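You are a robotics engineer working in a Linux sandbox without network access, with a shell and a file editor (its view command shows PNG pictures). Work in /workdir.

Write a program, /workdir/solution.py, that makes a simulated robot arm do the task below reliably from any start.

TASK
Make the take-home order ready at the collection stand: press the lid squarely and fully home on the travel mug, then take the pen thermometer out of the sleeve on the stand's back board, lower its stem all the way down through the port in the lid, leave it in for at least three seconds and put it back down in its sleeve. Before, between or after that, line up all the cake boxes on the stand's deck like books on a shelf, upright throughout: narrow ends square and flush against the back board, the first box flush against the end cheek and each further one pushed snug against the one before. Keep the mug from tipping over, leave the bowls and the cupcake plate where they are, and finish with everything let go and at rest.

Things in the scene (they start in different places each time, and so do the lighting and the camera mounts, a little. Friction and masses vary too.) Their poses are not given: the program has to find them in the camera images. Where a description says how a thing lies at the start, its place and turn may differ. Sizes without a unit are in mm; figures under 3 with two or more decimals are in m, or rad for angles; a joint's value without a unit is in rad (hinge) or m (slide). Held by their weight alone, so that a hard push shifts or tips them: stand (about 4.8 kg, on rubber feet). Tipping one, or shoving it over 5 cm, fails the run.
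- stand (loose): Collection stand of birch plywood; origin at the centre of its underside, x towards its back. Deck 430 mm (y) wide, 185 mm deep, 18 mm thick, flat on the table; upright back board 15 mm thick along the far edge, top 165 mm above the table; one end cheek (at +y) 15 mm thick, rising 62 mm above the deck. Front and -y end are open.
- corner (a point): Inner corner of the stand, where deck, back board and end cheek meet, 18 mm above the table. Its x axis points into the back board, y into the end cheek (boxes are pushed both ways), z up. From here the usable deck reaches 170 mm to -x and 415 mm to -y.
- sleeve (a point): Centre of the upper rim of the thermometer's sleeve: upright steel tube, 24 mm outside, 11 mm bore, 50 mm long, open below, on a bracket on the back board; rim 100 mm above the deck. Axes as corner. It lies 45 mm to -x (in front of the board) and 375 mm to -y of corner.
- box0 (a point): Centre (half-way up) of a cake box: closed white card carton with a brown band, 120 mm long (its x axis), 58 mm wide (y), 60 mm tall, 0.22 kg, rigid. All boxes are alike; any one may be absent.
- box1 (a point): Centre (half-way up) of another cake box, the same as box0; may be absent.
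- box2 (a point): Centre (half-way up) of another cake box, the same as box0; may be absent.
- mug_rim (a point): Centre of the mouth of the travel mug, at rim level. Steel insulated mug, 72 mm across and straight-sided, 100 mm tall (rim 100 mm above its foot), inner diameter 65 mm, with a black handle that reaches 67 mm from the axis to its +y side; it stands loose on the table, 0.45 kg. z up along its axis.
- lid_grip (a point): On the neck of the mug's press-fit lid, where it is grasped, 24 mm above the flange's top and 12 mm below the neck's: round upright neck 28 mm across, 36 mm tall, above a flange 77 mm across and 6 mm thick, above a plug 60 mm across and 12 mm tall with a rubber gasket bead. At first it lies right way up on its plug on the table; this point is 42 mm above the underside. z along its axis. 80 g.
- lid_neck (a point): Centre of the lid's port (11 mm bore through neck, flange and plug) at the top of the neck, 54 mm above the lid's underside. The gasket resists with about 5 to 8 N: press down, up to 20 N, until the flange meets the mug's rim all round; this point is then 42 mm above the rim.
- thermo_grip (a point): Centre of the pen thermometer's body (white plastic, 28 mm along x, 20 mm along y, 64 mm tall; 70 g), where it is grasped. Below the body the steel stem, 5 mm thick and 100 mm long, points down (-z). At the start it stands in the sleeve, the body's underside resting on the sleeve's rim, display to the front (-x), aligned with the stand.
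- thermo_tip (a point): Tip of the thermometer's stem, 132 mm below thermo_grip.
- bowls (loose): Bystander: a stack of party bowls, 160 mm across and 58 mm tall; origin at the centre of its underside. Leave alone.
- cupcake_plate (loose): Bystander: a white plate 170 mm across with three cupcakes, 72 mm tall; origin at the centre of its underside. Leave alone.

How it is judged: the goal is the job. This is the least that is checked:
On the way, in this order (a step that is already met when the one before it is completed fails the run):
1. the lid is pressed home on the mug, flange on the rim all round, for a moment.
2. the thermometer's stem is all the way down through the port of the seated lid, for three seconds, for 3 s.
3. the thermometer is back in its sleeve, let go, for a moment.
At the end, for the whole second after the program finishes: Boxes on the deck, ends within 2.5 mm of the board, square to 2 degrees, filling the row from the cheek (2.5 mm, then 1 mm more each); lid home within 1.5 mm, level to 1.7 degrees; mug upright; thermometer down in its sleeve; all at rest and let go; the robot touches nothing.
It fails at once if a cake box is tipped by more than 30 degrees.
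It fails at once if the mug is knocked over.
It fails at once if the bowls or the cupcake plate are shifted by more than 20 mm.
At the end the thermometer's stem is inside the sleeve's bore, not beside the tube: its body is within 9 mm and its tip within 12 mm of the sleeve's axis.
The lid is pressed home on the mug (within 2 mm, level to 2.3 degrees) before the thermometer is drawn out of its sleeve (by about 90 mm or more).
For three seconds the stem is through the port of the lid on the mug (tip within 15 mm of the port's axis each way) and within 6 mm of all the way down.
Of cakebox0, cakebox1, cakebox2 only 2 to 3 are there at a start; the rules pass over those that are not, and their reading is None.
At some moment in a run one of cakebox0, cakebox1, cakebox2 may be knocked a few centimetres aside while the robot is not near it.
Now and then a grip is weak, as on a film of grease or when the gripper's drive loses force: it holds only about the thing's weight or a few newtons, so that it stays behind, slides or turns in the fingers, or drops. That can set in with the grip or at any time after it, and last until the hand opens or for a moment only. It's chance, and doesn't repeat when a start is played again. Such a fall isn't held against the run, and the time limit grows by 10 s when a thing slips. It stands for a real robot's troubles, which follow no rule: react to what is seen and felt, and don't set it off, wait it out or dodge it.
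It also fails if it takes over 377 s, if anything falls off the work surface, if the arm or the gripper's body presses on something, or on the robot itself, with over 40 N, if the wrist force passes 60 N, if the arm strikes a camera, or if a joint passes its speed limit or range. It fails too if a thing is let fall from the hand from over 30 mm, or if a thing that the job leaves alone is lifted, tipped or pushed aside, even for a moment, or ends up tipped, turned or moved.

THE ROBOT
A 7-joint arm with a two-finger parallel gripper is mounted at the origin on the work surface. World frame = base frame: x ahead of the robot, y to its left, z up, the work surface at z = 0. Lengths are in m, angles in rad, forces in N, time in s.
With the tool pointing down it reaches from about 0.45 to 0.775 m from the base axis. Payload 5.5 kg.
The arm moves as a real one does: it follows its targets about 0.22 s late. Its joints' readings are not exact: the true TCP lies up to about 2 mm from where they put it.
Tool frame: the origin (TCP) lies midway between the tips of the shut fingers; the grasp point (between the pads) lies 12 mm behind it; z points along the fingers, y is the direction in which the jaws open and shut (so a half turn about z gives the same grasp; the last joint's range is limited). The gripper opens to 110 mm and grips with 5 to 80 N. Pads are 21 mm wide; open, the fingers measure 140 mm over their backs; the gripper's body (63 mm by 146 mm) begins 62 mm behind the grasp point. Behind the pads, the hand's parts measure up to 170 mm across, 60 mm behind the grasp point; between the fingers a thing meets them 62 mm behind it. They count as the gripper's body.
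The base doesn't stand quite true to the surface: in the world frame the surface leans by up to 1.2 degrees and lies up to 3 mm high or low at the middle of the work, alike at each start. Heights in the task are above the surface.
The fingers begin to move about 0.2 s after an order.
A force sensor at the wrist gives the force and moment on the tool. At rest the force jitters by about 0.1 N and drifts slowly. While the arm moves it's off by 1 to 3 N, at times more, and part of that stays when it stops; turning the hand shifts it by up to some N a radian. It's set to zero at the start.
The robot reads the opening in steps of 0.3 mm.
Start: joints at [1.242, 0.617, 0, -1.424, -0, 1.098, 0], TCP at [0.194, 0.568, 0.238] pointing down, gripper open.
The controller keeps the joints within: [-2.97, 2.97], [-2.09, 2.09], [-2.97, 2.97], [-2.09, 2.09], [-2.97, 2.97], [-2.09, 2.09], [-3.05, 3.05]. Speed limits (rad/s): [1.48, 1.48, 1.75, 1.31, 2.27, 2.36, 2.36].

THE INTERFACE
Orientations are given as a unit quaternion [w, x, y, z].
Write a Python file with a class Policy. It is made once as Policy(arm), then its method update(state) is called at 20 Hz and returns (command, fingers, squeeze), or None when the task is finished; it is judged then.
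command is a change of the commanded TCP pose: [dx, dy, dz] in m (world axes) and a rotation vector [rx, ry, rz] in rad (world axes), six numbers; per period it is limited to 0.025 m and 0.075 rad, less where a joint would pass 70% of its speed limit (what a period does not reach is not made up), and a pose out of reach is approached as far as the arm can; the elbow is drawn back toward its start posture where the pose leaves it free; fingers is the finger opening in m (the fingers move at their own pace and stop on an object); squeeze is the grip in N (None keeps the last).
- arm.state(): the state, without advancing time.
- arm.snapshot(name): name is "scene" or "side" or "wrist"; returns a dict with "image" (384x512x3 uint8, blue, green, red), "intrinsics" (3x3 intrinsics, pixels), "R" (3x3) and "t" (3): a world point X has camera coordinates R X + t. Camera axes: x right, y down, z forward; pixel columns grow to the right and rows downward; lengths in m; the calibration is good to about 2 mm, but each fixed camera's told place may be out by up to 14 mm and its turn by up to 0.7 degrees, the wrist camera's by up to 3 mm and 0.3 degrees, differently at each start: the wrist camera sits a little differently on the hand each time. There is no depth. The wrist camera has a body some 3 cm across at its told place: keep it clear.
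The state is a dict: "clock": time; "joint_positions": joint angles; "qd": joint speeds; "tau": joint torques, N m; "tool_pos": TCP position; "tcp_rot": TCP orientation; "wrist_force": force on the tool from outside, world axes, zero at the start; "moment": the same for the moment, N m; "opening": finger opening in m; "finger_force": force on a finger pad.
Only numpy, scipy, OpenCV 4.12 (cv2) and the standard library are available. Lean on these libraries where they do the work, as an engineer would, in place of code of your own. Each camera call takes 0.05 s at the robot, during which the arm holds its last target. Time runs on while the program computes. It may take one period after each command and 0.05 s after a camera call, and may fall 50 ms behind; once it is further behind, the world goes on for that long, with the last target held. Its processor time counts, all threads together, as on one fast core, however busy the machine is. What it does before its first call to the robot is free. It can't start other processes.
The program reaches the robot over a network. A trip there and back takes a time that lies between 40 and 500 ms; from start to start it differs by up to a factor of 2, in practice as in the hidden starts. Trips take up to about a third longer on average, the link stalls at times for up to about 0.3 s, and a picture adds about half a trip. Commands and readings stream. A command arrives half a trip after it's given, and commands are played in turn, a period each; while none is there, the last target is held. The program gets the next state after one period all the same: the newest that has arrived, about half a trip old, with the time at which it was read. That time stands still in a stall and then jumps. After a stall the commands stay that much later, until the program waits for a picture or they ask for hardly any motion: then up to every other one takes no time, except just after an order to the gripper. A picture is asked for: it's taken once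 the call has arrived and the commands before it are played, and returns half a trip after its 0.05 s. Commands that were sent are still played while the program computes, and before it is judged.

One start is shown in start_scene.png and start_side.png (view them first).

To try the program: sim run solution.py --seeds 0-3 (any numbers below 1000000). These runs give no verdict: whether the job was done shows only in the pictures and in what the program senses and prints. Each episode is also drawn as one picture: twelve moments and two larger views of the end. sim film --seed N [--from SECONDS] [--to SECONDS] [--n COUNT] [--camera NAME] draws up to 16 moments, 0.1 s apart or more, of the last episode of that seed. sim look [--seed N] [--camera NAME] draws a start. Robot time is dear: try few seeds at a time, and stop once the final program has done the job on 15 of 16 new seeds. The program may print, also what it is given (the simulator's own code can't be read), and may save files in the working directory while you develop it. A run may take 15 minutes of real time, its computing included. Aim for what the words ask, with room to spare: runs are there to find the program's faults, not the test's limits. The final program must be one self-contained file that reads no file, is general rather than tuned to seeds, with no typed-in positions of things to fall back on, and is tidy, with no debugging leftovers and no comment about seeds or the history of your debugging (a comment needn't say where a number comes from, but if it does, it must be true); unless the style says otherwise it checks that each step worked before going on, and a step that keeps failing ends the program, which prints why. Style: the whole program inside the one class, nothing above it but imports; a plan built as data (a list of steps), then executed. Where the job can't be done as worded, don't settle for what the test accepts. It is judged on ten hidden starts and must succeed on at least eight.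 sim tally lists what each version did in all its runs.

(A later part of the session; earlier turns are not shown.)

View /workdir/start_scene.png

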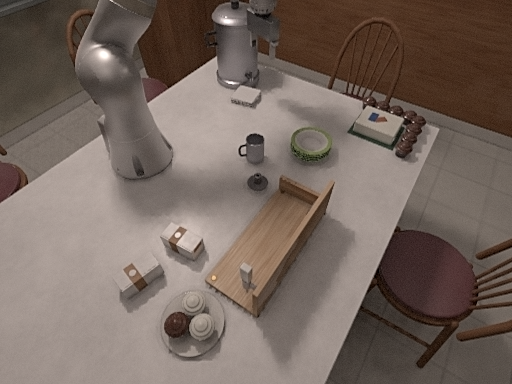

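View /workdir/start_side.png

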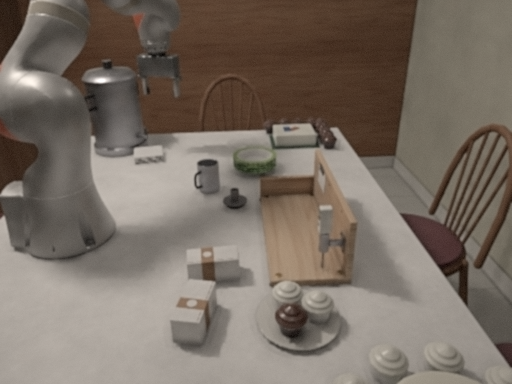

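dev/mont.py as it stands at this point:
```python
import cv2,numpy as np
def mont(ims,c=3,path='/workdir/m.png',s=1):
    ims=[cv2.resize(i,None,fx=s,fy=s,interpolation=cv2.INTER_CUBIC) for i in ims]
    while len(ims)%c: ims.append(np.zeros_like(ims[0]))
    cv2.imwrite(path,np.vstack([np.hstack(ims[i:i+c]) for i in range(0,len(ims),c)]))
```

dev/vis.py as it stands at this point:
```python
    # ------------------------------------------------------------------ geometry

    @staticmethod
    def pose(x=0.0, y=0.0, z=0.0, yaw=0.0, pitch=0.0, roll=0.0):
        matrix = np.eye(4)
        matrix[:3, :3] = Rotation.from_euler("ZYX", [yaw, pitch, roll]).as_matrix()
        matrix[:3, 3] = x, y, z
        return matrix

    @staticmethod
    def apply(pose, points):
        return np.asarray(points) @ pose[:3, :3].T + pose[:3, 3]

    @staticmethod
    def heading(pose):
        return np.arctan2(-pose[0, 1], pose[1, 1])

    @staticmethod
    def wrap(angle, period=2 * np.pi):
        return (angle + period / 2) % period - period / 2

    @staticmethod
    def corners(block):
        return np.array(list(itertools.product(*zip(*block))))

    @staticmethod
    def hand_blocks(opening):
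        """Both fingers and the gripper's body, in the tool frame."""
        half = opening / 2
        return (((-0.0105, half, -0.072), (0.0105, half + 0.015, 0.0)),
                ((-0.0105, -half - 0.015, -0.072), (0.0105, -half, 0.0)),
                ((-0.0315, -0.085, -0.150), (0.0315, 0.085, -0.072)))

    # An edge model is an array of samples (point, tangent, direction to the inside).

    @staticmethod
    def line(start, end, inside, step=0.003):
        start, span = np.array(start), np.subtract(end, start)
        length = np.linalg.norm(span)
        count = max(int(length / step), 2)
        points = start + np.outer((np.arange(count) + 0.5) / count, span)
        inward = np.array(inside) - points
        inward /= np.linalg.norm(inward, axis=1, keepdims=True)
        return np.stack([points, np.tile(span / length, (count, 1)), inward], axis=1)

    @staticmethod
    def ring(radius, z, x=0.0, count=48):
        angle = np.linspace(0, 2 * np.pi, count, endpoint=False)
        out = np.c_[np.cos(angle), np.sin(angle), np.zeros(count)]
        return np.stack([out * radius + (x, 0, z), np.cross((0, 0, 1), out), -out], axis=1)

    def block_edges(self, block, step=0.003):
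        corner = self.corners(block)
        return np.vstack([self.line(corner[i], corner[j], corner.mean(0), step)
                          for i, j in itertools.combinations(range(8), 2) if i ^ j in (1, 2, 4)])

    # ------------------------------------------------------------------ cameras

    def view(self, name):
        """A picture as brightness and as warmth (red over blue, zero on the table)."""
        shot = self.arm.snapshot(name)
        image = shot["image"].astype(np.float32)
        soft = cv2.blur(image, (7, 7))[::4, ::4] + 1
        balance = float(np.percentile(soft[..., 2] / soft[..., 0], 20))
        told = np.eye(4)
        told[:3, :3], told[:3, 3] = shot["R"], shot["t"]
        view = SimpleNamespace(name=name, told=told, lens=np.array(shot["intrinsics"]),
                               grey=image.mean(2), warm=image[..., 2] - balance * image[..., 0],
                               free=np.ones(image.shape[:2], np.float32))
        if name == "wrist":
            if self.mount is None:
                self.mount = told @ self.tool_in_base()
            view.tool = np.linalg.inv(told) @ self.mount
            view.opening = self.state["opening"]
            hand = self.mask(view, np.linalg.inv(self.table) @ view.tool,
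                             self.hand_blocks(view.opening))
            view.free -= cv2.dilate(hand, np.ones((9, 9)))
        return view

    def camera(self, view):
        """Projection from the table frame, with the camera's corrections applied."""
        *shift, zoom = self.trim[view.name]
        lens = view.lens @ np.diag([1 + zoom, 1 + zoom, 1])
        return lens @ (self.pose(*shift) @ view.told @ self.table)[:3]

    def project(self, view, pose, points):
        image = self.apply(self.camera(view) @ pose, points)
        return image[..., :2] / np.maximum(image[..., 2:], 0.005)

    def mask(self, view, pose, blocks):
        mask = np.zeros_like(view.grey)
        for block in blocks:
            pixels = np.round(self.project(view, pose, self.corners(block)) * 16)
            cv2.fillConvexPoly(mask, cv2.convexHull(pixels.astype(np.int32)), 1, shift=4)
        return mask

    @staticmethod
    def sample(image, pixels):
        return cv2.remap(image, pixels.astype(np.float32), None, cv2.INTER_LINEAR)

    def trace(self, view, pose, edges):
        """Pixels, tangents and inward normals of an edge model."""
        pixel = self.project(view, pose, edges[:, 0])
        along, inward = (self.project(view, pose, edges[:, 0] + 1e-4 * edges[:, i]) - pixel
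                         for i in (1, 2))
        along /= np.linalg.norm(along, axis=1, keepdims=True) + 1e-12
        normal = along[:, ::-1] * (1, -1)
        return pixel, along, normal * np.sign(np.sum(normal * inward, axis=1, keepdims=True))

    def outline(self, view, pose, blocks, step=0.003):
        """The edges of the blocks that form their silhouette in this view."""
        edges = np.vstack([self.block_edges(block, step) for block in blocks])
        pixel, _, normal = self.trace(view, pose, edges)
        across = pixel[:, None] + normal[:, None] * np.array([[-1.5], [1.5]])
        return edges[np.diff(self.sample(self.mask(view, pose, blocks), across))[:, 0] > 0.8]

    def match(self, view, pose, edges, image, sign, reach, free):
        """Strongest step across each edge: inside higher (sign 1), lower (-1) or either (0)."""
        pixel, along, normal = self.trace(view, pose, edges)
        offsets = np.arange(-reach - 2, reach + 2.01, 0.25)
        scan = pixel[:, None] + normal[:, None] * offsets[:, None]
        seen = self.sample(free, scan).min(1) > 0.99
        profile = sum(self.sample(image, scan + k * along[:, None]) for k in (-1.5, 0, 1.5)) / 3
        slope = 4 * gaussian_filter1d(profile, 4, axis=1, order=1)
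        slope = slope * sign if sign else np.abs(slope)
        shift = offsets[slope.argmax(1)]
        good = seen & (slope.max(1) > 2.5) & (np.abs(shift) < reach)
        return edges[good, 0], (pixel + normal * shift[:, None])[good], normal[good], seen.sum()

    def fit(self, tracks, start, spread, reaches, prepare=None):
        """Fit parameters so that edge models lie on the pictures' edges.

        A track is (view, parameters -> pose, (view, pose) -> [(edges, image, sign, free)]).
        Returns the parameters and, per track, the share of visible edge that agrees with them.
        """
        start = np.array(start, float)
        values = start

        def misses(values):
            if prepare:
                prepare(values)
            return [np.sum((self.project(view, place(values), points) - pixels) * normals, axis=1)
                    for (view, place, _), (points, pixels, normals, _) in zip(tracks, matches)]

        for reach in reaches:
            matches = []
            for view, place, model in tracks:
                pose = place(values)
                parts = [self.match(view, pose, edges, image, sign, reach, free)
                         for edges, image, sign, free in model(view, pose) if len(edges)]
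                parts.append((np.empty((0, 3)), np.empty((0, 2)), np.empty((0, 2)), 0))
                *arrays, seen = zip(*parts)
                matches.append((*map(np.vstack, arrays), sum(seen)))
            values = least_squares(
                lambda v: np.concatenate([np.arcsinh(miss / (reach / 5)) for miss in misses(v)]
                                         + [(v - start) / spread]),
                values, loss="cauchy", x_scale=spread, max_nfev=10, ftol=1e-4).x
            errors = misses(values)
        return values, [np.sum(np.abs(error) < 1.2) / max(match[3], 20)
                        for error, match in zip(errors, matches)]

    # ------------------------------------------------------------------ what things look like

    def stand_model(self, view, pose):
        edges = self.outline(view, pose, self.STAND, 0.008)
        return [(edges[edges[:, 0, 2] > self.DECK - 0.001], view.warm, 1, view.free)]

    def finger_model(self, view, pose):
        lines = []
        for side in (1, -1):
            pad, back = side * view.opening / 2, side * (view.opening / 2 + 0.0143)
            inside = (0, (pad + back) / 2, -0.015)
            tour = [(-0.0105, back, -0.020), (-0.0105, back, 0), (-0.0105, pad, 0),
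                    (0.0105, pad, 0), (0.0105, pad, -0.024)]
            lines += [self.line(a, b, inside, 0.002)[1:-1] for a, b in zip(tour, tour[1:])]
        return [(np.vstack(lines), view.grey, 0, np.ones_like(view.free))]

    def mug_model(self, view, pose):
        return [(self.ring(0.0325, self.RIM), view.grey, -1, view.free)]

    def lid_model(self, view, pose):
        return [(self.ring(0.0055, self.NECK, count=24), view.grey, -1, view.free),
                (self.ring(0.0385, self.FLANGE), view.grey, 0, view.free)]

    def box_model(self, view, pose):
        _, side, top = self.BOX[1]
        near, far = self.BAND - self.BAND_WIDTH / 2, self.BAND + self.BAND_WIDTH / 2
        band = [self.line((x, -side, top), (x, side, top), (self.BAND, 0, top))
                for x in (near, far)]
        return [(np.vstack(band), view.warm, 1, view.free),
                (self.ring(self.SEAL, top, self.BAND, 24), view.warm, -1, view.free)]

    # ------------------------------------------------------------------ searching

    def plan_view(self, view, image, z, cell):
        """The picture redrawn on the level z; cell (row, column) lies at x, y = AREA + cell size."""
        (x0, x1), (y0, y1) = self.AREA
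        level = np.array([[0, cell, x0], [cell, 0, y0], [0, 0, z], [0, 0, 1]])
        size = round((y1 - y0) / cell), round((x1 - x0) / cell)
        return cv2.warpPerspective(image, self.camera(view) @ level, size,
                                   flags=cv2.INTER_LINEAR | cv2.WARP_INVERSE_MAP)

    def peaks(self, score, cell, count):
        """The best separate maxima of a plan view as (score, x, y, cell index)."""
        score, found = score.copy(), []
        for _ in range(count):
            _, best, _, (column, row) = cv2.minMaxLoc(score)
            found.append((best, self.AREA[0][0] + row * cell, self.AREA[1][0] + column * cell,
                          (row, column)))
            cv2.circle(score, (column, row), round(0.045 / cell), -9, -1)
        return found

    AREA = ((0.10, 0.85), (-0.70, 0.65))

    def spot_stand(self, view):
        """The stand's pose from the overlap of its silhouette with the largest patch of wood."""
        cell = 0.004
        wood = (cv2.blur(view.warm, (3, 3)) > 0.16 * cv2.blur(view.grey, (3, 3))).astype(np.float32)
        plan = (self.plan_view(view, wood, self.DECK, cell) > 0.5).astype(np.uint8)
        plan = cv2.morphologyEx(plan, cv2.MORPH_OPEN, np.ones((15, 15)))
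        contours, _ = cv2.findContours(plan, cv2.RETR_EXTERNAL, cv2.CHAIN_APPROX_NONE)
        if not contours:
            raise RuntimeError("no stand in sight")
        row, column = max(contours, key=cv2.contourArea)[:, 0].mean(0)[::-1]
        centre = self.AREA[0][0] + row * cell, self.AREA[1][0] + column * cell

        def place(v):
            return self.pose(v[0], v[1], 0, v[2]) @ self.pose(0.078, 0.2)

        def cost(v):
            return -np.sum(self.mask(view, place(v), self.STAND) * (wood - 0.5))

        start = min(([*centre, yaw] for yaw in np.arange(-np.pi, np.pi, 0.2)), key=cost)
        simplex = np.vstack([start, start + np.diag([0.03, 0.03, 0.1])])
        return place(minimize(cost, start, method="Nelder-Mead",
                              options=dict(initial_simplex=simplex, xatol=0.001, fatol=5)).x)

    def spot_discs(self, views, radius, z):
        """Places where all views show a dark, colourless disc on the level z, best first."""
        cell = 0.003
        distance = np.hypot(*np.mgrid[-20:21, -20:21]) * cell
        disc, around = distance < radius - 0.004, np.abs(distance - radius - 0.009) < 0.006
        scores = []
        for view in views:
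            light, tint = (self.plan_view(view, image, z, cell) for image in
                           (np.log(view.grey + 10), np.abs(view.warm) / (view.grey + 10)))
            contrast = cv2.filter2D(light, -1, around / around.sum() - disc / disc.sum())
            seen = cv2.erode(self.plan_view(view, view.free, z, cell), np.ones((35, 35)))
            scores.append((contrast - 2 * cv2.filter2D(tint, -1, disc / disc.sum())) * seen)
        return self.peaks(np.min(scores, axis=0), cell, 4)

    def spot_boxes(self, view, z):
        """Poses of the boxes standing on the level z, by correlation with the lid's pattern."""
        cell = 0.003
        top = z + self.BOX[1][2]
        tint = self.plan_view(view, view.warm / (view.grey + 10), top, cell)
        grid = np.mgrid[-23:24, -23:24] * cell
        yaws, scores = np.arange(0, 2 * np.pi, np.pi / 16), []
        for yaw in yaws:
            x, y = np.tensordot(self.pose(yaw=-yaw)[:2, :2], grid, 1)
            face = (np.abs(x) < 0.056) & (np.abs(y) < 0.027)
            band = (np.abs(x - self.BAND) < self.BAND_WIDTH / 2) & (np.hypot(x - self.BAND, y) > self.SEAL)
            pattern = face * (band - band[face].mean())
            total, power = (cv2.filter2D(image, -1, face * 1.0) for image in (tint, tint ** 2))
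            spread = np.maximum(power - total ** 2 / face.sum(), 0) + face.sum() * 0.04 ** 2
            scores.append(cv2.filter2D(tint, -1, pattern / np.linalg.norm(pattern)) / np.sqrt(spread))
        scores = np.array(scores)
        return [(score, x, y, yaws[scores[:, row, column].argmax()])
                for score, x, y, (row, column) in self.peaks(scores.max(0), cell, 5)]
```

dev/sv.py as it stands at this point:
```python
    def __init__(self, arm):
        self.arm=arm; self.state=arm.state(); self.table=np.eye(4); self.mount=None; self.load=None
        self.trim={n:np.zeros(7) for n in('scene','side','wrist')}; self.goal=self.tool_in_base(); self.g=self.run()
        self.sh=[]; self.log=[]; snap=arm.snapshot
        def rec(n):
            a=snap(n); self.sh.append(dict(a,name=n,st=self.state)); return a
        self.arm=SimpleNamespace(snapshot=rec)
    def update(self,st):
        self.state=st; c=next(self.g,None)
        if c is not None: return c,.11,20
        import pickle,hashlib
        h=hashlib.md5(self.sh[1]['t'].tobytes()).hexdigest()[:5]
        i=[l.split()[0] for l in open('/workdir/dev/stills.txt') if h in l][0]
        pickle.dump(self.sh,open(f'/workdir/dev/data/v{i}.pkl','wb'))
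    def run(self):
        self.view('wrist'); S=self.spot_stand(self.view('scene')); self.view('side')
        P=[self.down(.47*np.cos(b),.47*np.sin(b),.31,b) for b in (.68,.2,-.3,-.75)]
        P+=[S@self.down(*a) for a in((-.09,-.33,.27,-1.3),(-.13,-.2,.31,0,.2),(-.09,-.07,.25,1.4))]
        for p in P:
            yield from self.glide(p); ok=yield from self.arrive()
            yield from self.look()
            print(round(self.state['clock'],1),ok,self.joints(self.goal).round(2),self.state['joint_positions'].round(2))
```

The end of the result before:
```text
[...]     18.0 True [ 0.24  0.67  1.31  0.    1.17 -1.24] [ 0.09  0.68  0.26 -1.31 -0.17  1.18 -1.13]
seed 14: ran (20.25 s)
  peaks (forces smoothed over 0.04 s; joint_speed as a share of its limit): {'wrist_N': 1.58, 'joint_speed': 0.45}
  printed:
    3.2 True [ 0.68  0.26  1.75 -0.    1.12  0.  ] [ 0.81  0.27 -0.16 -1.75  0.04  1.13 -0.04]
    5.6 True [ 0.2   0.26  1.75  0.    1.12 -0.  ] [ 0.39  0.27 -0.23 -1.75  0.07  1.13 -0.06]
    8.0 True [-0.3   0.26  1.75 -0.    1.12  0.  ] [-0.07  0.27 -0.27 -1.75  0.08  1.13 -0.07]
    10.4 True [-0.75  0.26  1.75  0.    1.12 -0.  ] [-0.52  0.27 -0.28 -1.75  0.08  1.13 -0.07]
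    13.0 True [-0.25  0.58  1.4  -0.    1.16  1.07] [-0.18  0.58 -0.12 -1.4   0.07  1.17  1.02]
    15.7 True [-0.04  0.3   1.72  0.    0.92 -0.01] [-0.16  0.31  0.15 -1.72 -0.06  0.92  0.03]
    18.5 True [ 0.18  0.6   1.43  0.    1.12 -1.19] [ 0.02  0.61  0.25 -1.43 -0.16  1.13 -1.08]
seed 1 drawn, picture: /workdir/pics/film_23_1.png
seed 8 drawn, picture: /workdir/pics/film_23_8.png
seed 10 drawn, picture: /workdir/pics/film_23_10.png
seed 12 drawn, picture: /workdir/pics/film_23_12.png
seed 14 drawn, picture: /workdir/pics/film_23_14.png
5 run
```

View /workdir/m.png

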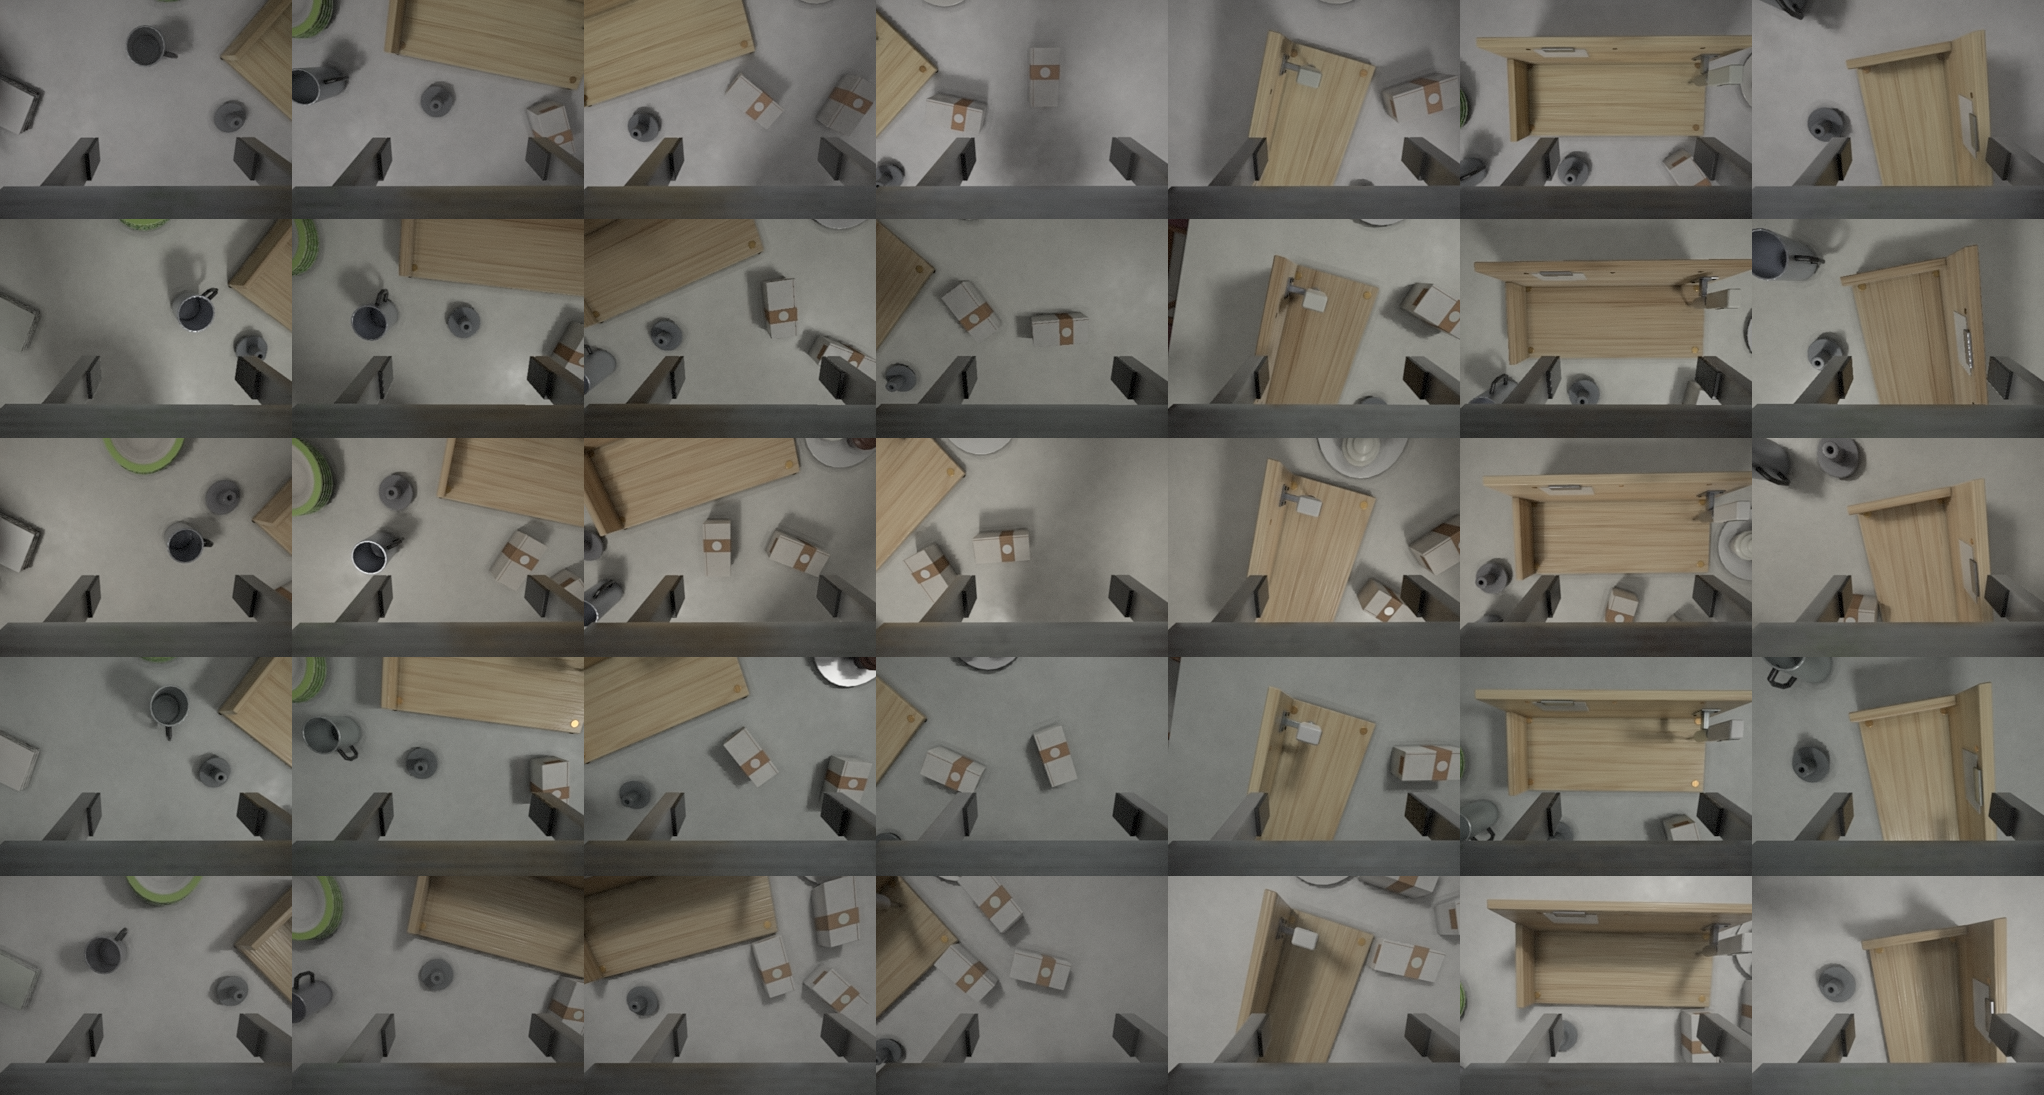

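```bash
cd /workdir/dev; python3 - <<'E'
s=open('vis.py').read()
a=s.index('    def spot_discs'); b=s.index('    def spot_boxes')
s=s[:a]+'''    def spot_round(self, views, rings):
        """Best places for a thing made of dark-centred rings (radius, z), agreed over all views."""
        cell = 0.002
        total = weight = 0
        for view, (radius, z) in itertools.product(views, rings):
            half = round(radius / cell) + 2
            grid = np.mgrid[-half:half + 1, -half:half + 1] * cell
            distance = np.hypot(*grid) + 1e-9
            rim = np.exp(-((distance - radius) / cell) ** 2)
            rim /= rim.sum()
            light = cv2.GaussianBlur(self.plan_view(view, np.log(view.grey + 10), z, cell), (0, 0), 0.7)
            seen = cv2.erode(self.plan_view(view, view.free, z, cell), np.ones((7, 7)))
            slopes = [cv2.Sobel(light, -1, 0, 1) / 8, cv2.Sobel(light, -1, 1, 0) / 8]
            scale = seen / (np.hypot(*slopes) + 0.03)
            total += sum(cv2.filter2D(slope * scale, -1, rim * axis / distance)
                         for slope, axis in zip(slopes, grid))
            weight += cv2.filter2D(seen, -1, rim)
        return self.peaks(total / np.maximum(weight, 1.5 * len(rings)), cell, 3)

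'''+s[b:]
s+='''
    def calibrate(self, views, stand):
        """Fit the table's lean, the stand's pose and the wrist camera's mount to the wrist views."""
        def prepare(v):
            self.table = self.pose(0, 0, v[3], 0, v[4], v[5])
            self.trim["wrist"] = v[6:]

        def place(v):
            return self.pose(v[0], v[1], 0, v[2])

        start = np.r_[stand[:2, 3], self.heading(stand), np.zeros(10)]
        spread = np.array([0.05, 0.05, 0.1, 0.015, 0.02, 0.02] + [0.002] * 3 + [0.005] * 3 + [0.005])
        tracks = [(view, place, self.stand_model) for view in views]
        start[:3], _ = self.fit(tracks, start[:3], spread[:3], (25, 12))
        tracks += [(view, lambda v, view=view: np.linalg.inv(self.table) @ view.tool, self.finger_model)
                   for view in views[::2]]
        values, agree = self.fit(tracks, start, spread, (12, 6, 3, 2), prepare)
        prepare(values)
        self.stand = place(values)
        return values, agree

    def align(self, view):
        """Correct a fixed camera so that it sees the stand where the wrist camera found it."""
        def prepare(v):
            self.trim[view.name] = np.r_[v, 0]

        spread = np.array([0.008] * 3 + [0.007] * 3)
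        values, agree = self.fit([(view, lambda v: self.stand, self.stand_model)], np.zeros(6), spread,
                             (10, 5, 2), prepare)
        prepare(values)
        return values, agree
'''
open('vis.py','w').write(s)
E
cat > t2.py <<'E'
import pickle,time,sys
from mont import *
exec(open('head.py').read()+open('vis.py').read()+open('mot.py').read())
np.set_printoptions(precision=3,suppress=True,linewidth=200)
def mk(p,a):
    p.state=a['st'];p.arm=SimpleNamespace(snapshot=lambda n:a);return p.view(a['name'])
for i in (1,8,10,12,14):
    p=Policy();p.mount=None;p.table=np.eye(4);p.trim={n:np.zeros(7) for n in('scene','side','wrist')}
    V=[mk(p,a) for a in pickle.load(open(f'data/v{i}.pkl','rb'))]
    S=p.spot_stand(V[1]);t=time.time()
    v,ag=p.calibrate(V[3:],S);t1=time.time()
    print(i,v*1e3,np.array(ag),round(t1-t,2))
    print('  ',[(a*1e3,b) for a,b in [p.align(V[1])]],time.time()-t1);t=time.time()
    m=p.spot_round(V[3:],[(.0325,.1)]);l=p.spot_round(V[3:],[(.0385,.018),(.0055,.054)])
    print('  mug',np.array([x[:3] for x in m]).ravel(),'\n  lid',np.array([x[:3] for x in l]).ravel(),time.time()-t)
    for nm,c,mod in(('mug',m,p.mug_model),('lid',l,p.lid_model)):
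        pl=lambda v:p.pose(*v)
        x,ag=p.fit([(w,pl,mod) for w in V[3:]],[*c[0][1:3],0],np.array([.01,.01,.01]),(4,2));print('  ',nm,x*1e3,np.array(ag))
    for w in V[1],V[5],V[6]:
      for b in p.spot_boxes(w,0)[:4]:
        pl=lambda v:p.pose(v[0],v[1],v[3],v[2])
        x,ag=p.fit([(w,pl,p.box_model) for w in V[3:]],[*b[1:],0],np.array([.01,.01,.2,.005]),(6,3,2));print('   box',w.name,np.array(b),x*1e3,np.array(ag))
E
OMP_NUM_THREADS=1 python3 t2.py
```

```text
1 [691.042 212.199   4.872  -2.547  -5.792 -13.929  -1.633   2.795  -0.51   -3.871   1.057  -3.569  -0.291] [0.    1.    1.    0.    0.927 0.893 1.    1.    1.    1.    0.823] 0.26
   [(array([-2.496,  0.076, 10.921, -2.831,  8.306, -4.187]), [np.float64(0.8492063492063492)])] 0.016001224517822266
  mug [0.836 0.426 0.368 0.288 0.652 0.184 0.284 0.458 0.308] 
  lid [ 0.643  0.43   0.108  0.368  0.698 -0.174  0.345  0.436  0.352] 0.5120775699615479
   mug [426.447 367.035   1.072] [1. 1. 0. 0. 0. 0. 0.]
   lid [430.495 108.699   0.885] [0.809 0.792 0.846 0.    0.    0.    0.932]
   box scene [ 0.865  0.397 -0.19   0.589] [ 397.133 -184.73   597.647    3.439] [0.    0.5   1.    1.    0.952 0.    0.   ]
   box scene [ 0.856  0.37  -0.394  2.356] [ 371.121 -386.171 2399.323    3.557] [0.    0.    0.984 1.    0.    0.    0.   ]
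   box scene [0.708 0.694 0.293 3.338] [ 694.     293.    3337.942    0.   ] [0. 0. 0. 0. 0. 0. 0.]
   box scene [ 0.668  0.445 -0.193  3.927] [ 448.42  -196.442 3732.154    3.094] [0.    0.271 0.323 0.258 0.226 0.    0.   ]
   box wrist [ 0.894  0.37  -0.388  2.356] [ 371.055 -386.193 2397.047    3.538] [0.    0.    0.984 1.    0.    0.    0.   ]
   box wrist [ 0.878  0.397 -0.184  0.589] [ 397.134 -184.746  597.05     3.466] [0.    0.5   1.    1.    0.968 0.    0.   ]
   box wrist [0.731 0.37  0.107 3.731] [ 370.     107.    3730.641    0.   ] [0. 0. 0. 0. 0. 0. 0.]
   box wrist [ 0.709  0.364 -0.34   5.694] [ 370.289 -332.186 5596.628    2.872] [0.    0.    0.419 0.242 0.    0.    0.   ]
   box wrist [ 0.904  0.427 -0.163  3.731] [ 426.889 -164.488 3738.482    3.458] [0.    0.5   1.    1.    0.984 0.    0.   ]
   box wrist [ 0.887  0.37  -0.388  2.356] [ 371.055 -386.193 2397.047    3.538] [0.    0.    0.984 1.    0.    0.    0.   ]
   box wrist [ 0.664  0.511 -0.064  0.393] [509.182 -60.539 413.392  -1.262] [0.    0.032 0.032 0.062 0.07  0.017 0.   ]
   box wrist [ 0.566  0.613 -0.223  1.374] [ 616.982 -226.032 1589.092    5.569] [0.    0.    0.    0.333 0.032 0.    0.   ]
8 [686.882 200.492  91.791  -2.594  -5.491 -13.     -0.93    2.468  -0.594   0.459   3.795  -3.443   1.234] [0.    1.    0.943 0.    0.938 0.94  1.    0.887 1.    0.855 0.919] 0.25
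   [(array([ -0.407, -14.775, -21.444,  -4.129,   5.429, -32.489]), [np.float64(1.0)])] 0.018772602081298828
  mug [ 0.833  0.416  0.238  0.32   0.694 -0.144  0.315  0.344 -0.28 ] 
  lid [ 0.555  0.44   0.046  0.413  0.32  -0.298  0.359  0.724 -0.184] 0.49048829078674316
   mug [417.584 238.019   0.967] [1.    0.75  0.    0.    0.    0.    0.968]
   lid [438.693  44.728   0.855] [0.76  0.819 0.905 0.05  0.    0.    0.821]
   box scene [ 0.831  0.256 -0.352  0.982] [ 253.805 -363.4    916.406    5.398] [0.   0.   0.   0.79 0.   0.   0.  ]
   box scene [ 0.819  0.4   -0.214  6.087] [ 400.07  -223.927 6131.962    3.311] [0.   0.85 1.   1.   1.   0.   0.  ]
   box scene [0.72  0.688 0.266 3.338] [ 688.     266.    3337.942    0.   ] [0. 0. 0. 0. 0. 0. 0.]
   box scene [ 0.66   0.304 -0.34   4.32 ] [ 306.544 -329.183 4321.195    2.79 ] [0.    0.    0.049 0.065 0.    0.    0.   ]
   box wrist [ 0.9    0.4   -0.223  6.087] [ 400.069 -223.926 6132.288    3.289] [0.   0.85 1.   1.   1.   0.   0.  ]
   box wrist [0.715 0.37  0.107 3.731] [ 370.     107.    3730.641    0.   ] [0. 0. 0. 0. 0. 0. 0.]
   box wrist [0.68  0.352 0.065 0.393] [352.     65.    392.699   0.   ] [0. 0. 0. 0. 0. 0. 0.]
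   box wrist [0.673 0.397 0.056 3.534] [ 397.      56.    3534.292    0.   ] [0. 0. 0. 0. 0. 0. 0.]
   box wrist [ 0.908  0.4   -0.223  6.087] [ 400.069 -223.926 6132.288    3.289] [0.   0.85 1.   1.   1.   0.   0.  ]
   box wrist [ 0.896  0.253 -0.364  0.982] [ 252.488 -363.493  912.093    2.371] [0.  0.  0.4 1.  0.  0.  0. ]
   box wrist [ 0.679  0.523 -0.079  0.393] [527.82  -76.596 477.73   -5.802] [0.    0.032 0.048 0.07  0.098 0.037 0.   ]
   box wrist [ 0.598  0.538 -0.034  3.731] [ 547.518  -38.196 3072.832    4.443] [0.    0.081 0.016 0.086 0.    0.    0.   ]
10 [698.521 111.199  -0.605  -1.54   -4.853 -15.432  -1.173   3.061   1.594  -3.673  -0.981  -1.912   0.945] [0.    1.    0.965 0.    0.845 0.933 1.    1.    0.952 0.952 0.887] 0.26
   [(array([-17.036,  -5.043,   5.01 ,  -1.738,  28.469,   1.609]), [np.float64(0.8909090909090909)])] 0.0168149471282959
  mug [0.838 0.386 0.234 0.335 0.66  0.084 0.284 0.544 0.322] 
  lid [ 0.561  0.518  0.218  0.425  0.702 -0.276  0.423  0.422  0.198] 0.5034632682800293
   mug [387.052 233.715  -0.286] [1.    0.692 0.    0.    0.    0.    0.   ]
   lid [517.441 218.246   0.755] [0.903 0.722 0.68  0.    0.    0.825 0.814]
   box scene [ 0.803  0.34  -0.28   0.982] [ 340.311 -275.721  887.754    1.729] [0.   0.   1.   1.   0.55 0.   0.  ]
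   box scene [ 0.768  0.418 -0.088  6.087] [ 418.423  -83.274 5988.985    2.761] [0. 1. 1. 1. 0. 0. 0.]
   box scene [ 0.658  0.388 -0.268  4.32 ] [ 394.745 -273.991 4017.719    1.314] [0.    0.    0.258 0.226 0.167 0.    0.   ]
   box scene [0.619 0.703 0.176 3.338] [ 703.     176.    3337.942    0.   ] [0. 0. 0. 0. 0. 0. 0.]
   box wrist [ 0.868  0.418 -0.085  6.087] [ 418.42   -83.261 5988.843    2.799] [0. 1. 1. 1. 0. 0. 0.]
   box wrist [ 0.862  0.34  -0.277  0.982] [ 340.282 -275.692  888.05     1.684] [0.   0.   1.   1.   0.55 0.   0.  ]
   box wrist [0.699 0.367 0.107 3.731] [ 367.     107.    3730.641    0.   ] [0. 0. 0. 0. 0. 0. 0.]
   box wrist [0.688 0.394 0.059 3.534] [ 394.      59.    3534.292    0.   ] [0. 0. 0. 0. 0. 0. 0.]
   box wrist [ 0.862  0.361 -0.247  4.123] [ 362.987 -247.777 4029.247    1.635] [0.   0.   1.   1.   0.55 0.   0.  ]
   box wrist [ 0.843  0.454 -0.091  2.945] [ 452.892  -93.707 2847.556    2.79 ] [0. 1. 1. 1. 0. 0. 0.]
   box wrist [ 0.666  0.409 -0.118  6.087] [ 407.618 -121.924 6047.545    0.297] [0.    0.4   0.29  0.339 0.    0.    0.   ]
   box wrist [ 0.641  0.547 -0.055  3.534] [ 544.188  -50.035 3630.936    2.44 ] [0.    0.032 0.032 0.024 0.    0.105 0.   ]
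12 [689.411 230.691  75.392  -3.779  -9.202 -15.797   0.664   1.104  -2.502  -0.788  -1.552  -3.123  -0.814] [0.    0.988 0.6   0.    0.915 0.912 0.975 1.    0.984 0.903 1.   ] 0.22
   [(array([ 10.87 ,   1.694, 128.598,   5.155,   7.005,   0.048]), [np.float64(0.7985074626865671)])] 0.019441604614257812
  mug [ 0.747  0.448  0.33   0.274  0.704 -0.16   0.262  0.434  0.142] 
  lid [ 0.702  0.41   0.142  0.385  0.328 -0.33   0.348  0.722 -0.154] 0.48212671279907227
   mug [448.222 329.763   1.051] [1.    0.896 0.    0.    0.    0.    0.7  ]
   lid [409.977 141.131   0.791] [0.792 0.792 0.857 0.    0.    0.    0.792]
   box scene [ 0.831  0.418 -0.199  3.534] [ 418.681 -193.935 3448.352    3.168] [0.    0.    0.065 0.145 0.182 0.    0.   ]
   box scene [ 0.831  0.301 -0.424  2.749] [ 301.    -424.    2748.894    0.   ] [0. 0. 0. 0. 0. 0. 0.]
   box scene [ 0.689  0.409 -0.25   0.785] [ 409.    -250.     785.398    0.   ] [0. 0. 0. 0. 0. 0. 0.]
   box scene [0.683 0.709 0.317 3.338] [ 709.     317.    3337.942    0.   ] [0. 0. 0. 0. 0. 0. 0.]
   box wrist [ 0.9    0.397 -0.172  0.393] [ 397.184 -171.561  369.876    2.957] [0.    0.45  1.    1.    0.919 0.    0.   ]
   box wrist [ 0.877  0.292 -0.349  5.89 ] [ 291.975 -348.505 5891.025    3.17 ] [0. 0. 1. 1. 0. 0. 0.]
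   box wrist [ 0.689  0.34  -0.337  2.553] [ 340.197 -326.014 2730.245    1.251] [0.    0.    0.205 0.274 0.    0.    0.   ]
   box wrist [0.611 0.382 0.089 3.731] [ 382.      89.    3730.641    0.   ] [0. 0. 0. 0. 0. 0. 0.]
   box wrist [ 0.896  0.325 -0.361  2.749] [ 325.243 -362.246 2750.815    3.183] [0. 0. 1. 1. 0. 0. 0.]
   box wrist [ 0.895  0.43  -0.157  3.534] [ 430.752 -158.579 3511.936    2.915] [0.    0.45  1.    1.    0.919 0.    0.   ]
   box wrist [ 0.675  0.523 -0.085  0.393] [522.85  -84.501  89.797  -3.888] [0.    0.    0.    0.339 0.    0.081 0.   ]
   box wrist [ 0.581  0.403 -0.196  0.196] [ 406.089 -195.033  340.354    2.765] [0.    0.209 0.339 0.323 0.306 0.    0.   ]
14 [688.729 161.42  -50.133  -1.706  -3.212 -12.147   1.299   3.14   -0.046  -1.832  -0.031  -1.555   2.535] [0.    0.987 1.    0.    0.83  0.863 0.991 1.    0.984 0.677 0.984] 0.23
   [(array([ -2.621, -10.107,  11.088,  -6.638,   5.187,   0.983]), [np.float64(1.0)])] 0.013199567794799805
  mug [ 0.75   0.328  0.392  0.361  0.686  0.14   0.348  0.672 -0.038] 
  lid [ 0.685  0.438  0.11   0.35   0.676 -0.228  0.323  0.434 -0.348] 0.45922279357910156
   mug [327.317 392.337   0.045] [0.562 1.    0.    0.    0.    0.    0.   ]
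   lid [437.453 110.58    0.416] [0.841 0.847 0.792 0.    0.    0.05  0.861]
   box scene [ 0.842  0.334 -0.337  3.731] [ 336.504 -330.365 3728.117    3.049] [0. 0. 1. 1. 0. 0. 0.]
   box scene [ 0.842  0.469 -0.364  0.   ] [ 469.165 -358.286  -41.099    4.123] [0.   0.   1.   1.   0.35 0.   0.  ]
   box scene [ 0.817  0.4   -0.217  0.   ] [ 402.474 -213.556   31.916    3.515] [0. 1. 1. 1. 1. 0. 0.]
   box scene [0.688 0.829 0.602 0.   ] [829. 602.   0.   0.] [0. 0. 0. 0. 0. 0. 0.]
   box wrist [ 0.896  0.505 -0.361  3.142] [ 505.134 -359.771 3100.046    4.136] [0.    0.    0.984 1.    0.35  0.    0.   ]
   box wrist [ 0.868  0.334 -0.331  3.731] [ 336.494 -330.354 3727.739    2.994] [0. 0. 1. 1. 0. 0. 0.]
   box wrist [ 0.859  0.436 -0.214  3.142] [ 438.418 -212.458 3173.669    3.494] [0. 1. 1. 1. 1. 0. 0.]
   box wrist [ 0.642  0.472 -0.328  6.087] [ 470.87  -327.903 6199.716    3.876] [0.    0.    0.435 0.274 0.146 0.    0.   ]
   box wrist [ 0.89   0.403 -0.211  0.   ] [ 402.447 -213.556   31.847    3.527] [0. 1. 1. 1. 1. 0. 0.]
   box wrist [ 0.876  0.505 -0.358  3.142] [ 505.151 -359.764 3100.577    4.099] [0.    0.    0.984 1.    0.35  0.    0.   ]
   box wrist [ 0.871  0.307 -0.352  0.589] [ 306.503 -350.269  586.065    3.005] [0. 0. 1. 1. 0. 0. 0.]
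   box wrist [ 0.633  0.499 -0.043  0.393] [504.047 -43.172 -48.035 -48.851] [0.    0.306 0.306 0.    0.    0.    0.   ]
```

```bash
cd /workdir/dev; cat > t3.py <<'E'
import pickle,time,sys
from mont import *
exec(open('head.py').read()+open('vis.py').read()+open('mot.py').read())
np.set_printoptions(precision=2,suppress=True,linewidth=200)
def mk(p,a):
    p.state=a['st'];p.arm=SimpleNamespace(snapshot=lambda n:a);return p.view(a['name'])
crops=[]
for i in (1,8,10,12,14):
  p=Policy();p.mount=None;p.table=np.eye(4);p.trim={n:np.zeros(7) for n in('scene','side','wrist')}
  raw=pickle.load(open(f'data/v{i}.pkl','rb'));V=[mk(p,a) for a in raw]
  S=p.spot_stand(V[1]);v,ag=p.calibrate(V[3:],S);W=V[3:]
  m=p.spot_round(V[3:],[(.0325,.1)])[0];l=p.spot_round(V[3:],[(.0385,.018),(.0055,.054)])[0]
  B=[b for b in p.spot_boxes(V[6],0) if b[0]>.8]
  def prepare(v):
      p.table=p.pose(0,0,v[3],0,v[4],v[5]);p.trim['wrist']=v[6:13]
  st=np.r_[v[:3],np.zeros(10),m[1:3],l[1:3],0,0,np.ravel([b[1:] for b in B])]
  for inset,zs,obj in((0,.005,0),(0,.005,1),(0,.03,1),(.0005,.005,0),(.0005,.03,0),(.0005,.005,1),(.0005,.03,1)):
    p.STAND=tuple((np.add(a,[inset,inset,0]),np.subtract(b,[inset,inset,inset])) for a,b in Policy.STAND)
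    sp=np.array([0.05, 0.05, 0.1, 0.015, 0.02, 0.02] + [0.002] * 3 + [0.005] * 3 + [zs]+[.01]*4+[.01,.01]+[.01,.01,.1]*len(B))
    tr=[(w,lambda v:p.pose(v[0],v[1],0,v[2]),p.stand_model) for w in W]+[(w,lambda v,w=w:np.linalg.inv(p.table)@w.tool,p.finger_model) for w in W[::2]]
    if obj:
      tr+=[(w,lambda v:p.pose(v[13],v[14]),p.mug_model) for w in W[:2]]+[(w,lambda v:p.pose(v[15],v[16]),p.lid_model) for w in W]
      tr+=[(w,lambda v,k=k:p.pose(v[19+3*k],v[20+3*k],v[17],v[21+3*k]),p.box_model) for w in W[1:5] for k in range(len(B))]
    x,ag=p.fit(tr,st,sp,(12,6,3,2,2),prepare)
    print(i,inset,zs,obj,'h',round((x[3]-x[4]*.616)*1e3,1),x[4:13]*1e3,'box',round(x[17]*1e3,1))
  prepare(x)
  for k in range(len(B)):
    P=p.pose(x[19+3*k],x[20+3*k],x[17]+.06,x[21+3*k])@p.pose(p.BAND)
    H=p.camera(V[6])@P@np.array([[.0004,0,-.1],[0,-.0004,.05],[0,0,0],[0,0,1]])
    c=cv2.warpPerspective(raw[6]['image'],H,(500,250),flags=cv2.INTER_CUBIC|cv2.WARP_INVERSE_MAP);c=(c*1.6).clip(0,255).astype('u1')
    for xx in(-78,-42,-14,14,42,78):
        for yy in(-29,29): cv2.circle(c,(int(250+xx*2.5),int(125+yy*2.5)),1,(0,0,255),-1)
    crops.append(c)
mont(crops,4)
E
OMP_NUM_THREADS=1 python3 t3.py
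```

View /workdir/m.png

```text
1 0 0.005 0 h 1.0 [ -5.69 -13.77  -1.64   2.77  -0.42  -3.88   1.11  -3.71   0.17] box 0.0
1 0 0.005 1 h 1.1 [ -5.95 -12.99  -1.66   2.82  -0.45  -4.34   1.06  -3.46   0.2 ] box 3.5
1 0 0.03 1 h 1.1 [ -5.86 -12.98  -1.66   2.81  -0.43  -4.36   1.04  -3.51   0.29] box 3.5
1 0.0005 0.005 0 h 3.5 [ -3.18 -16.44  -1.6    2.97  -1.24  -3.96   0.83  -2.41  -4.82] box 0.0
1 0.0005 0.03 0 h 3.5 [ -3.23 -16.46  -1.6    2.96  -1.27  -3.93   0.83  -2.41  -4.98] box 0.0
1 0.0005 0.005 1 h 3.9 [ -4.13 -17.18  -1.59   3.08  -1.59  -4.27   0.65  -1.78  -6.85] box 1.0
1 0.0005 0.03 1 h 3.8 [ -3.84 -17.25  -1.59   3.09  -1.54  -4.39   0.65  -1.78  -6.55] box 1.0
8 0 0.005 0 h 0.8 [ -5.56 -13.12  -0.92   2.47  -0.61   0.47   3.76  -3.44   1.12] box 0.0
8 0 0.005 1 h 0.9 [ -6.4  -12.76  -0.9    2.44  -0.46   0.12   3.49  -3.77   2.22] box 3.3
8 0 0.03 1 h 0.7 [ -5.93 -12.48  -0.91   2.42  -0.36   0.09   3.59  -3.84   2.77] box 3.3
8 0.0005 0.005 0 h 3.2 [ -3.56 -15.16  -0.81   2.61  -1.2    1.04   3.23  -2.29  -2.29] box 0.0
8 0.0005 0.03 0 h 3.3 [ -3.52 -15.29  -0.82   2.62  -1.25   1.     3.25  -2.21  -2.58] box 0.0
8 0.0005 0.005 1 h 3.6 [ -4.51 -16.7   -0.82   2.68  -1.61  -0.01   2.87  -2.1   -4.55] box 0.8
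8 0.0005 0.03 1 h 3.6 [ -4.74 -16.9   -0.81   2.69  -1.65   0.     2.82  -2.03  -4.78] box 0.9
10 0 0.005 0 h 1.5 [ -4.95 -15.56  -1.16   3.06   1.61  -3.76  -1.06  -1.96   0.97] box 0.0
10 0 0.005 1 h 1.8 [ -5.59 -14.69  -1.25   3.11   1.46  -4.07  -0.63  -1.6    0.08] box 2.4
10 0 0.03 1 h 1.8 [ -5.52 -14.7   -1.25   3.12   1.46  -4.08  -0.65  -1.58   0.1 ] box 2.4
10 0.0005 0.005 0 h 3.5 [ -2.65 -17.44  -1.17   3.1    1.03  -3.57  -0.97  -1.63  -2.58] box 0.0
10 0.0005 0.03 0 h 3.6 [ -2.82 -17.5   -1.17   3.1    0.99  -3.56  -0.96  -1.61  -2.86] box 0.0
10 0.0005 0.005 1 h 4.1 [ -4.7  -18.72  -1.21   3.2    0.52  -4.33  -1.01  -1.05  -5.7 ] box 0.5
10 0.0005 0.03 1 h 4.1 [ -4.72 -18.67  -1.21   3.21   0.49  -4.39  -1.02  -1.02  -5.9 ] box 0.5
12 0 0.005 0 h 2.0 [ -8.88 -15.92   0.6    1.12  -2.55  -1.12  -1.28  -3.1   -1.21] box 0.0
12 0 0.005 1 h 1.3 [ -7.12 -13.59   0.52   1.14  -2.21  -1.68  -1.03  -3.16   1.21] box 3.2
12 0 0.03 1 h 1.2 [ -7.05 -13.64   0.53   1.13  -2.2   -1.71  -1.06  -3.17   1.28] box 3.1
12 0.0005 0.005 0 h 3.8 [ -5.43 -16.82   0.69   1.22  -2.95  -0.72  -1.66  -2.28  -3.58] box 0.0
12 0.0005 0.03 0 h 3.9 [ -5.37 -16.95   0.68   1.24  -3.    -0.69  -1.64  -2.19  -3.91] box 0.0
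12 0.0005 0.005 1 h 4.3 [ -6.   -17.96   0.57   1.36  -3.46  -1.69  -1.33  -1.67  -6.78] box 0.8
12 0.0005 0.03 1 h 4.4 [ -6.46 -17.98   0.6    1.34  -3.39  -1.44  -1.4   -1.73  -6.46] box 0.8
14 0 0.005 0 h 0.3 [ -3.41 -12.19   1.3    3.12  -0.02  -1.9   -0.06  -1.65   2.63] box 0.0
14 0 0.005 1 h 0.8 [ -5.2  -12.62   1.26   3.21  -0.27  -2.95  -0.23  -1.42   1.35] box 3.7
14 0 0.03 1 h 0.7 [ -5.18 -12.57   1.26   3.2   -0.27  -2.95  -0.23  -1.45   1.4 ] box 3.8
14 0.0005 0.005 0 h 2.6 [ -1.38 -14.03   1.33   3.26  -0.68  -1.88  -0.24  -0.73  -1.28] box 0.0
14 0.0005 0.03 0 h 2.7 [ -1.48 -14.28   1.34   3.29  -0.75  -1.93  -0.31  -0.52  -1.69] box 0.0
14 0.0005 0.005 1 h 3.2 [ -3.15 -15.68   1.29   3.4   -1.19  -2.74  -0.36  -0.1   -4.29] box 1.1
14 0.0005 0.03 1 h 3.2 [ -3.05 -15.68   1.29   3.39  -1.18  -2.79  -0.39  -0.13  -4.29] box 1.2
```

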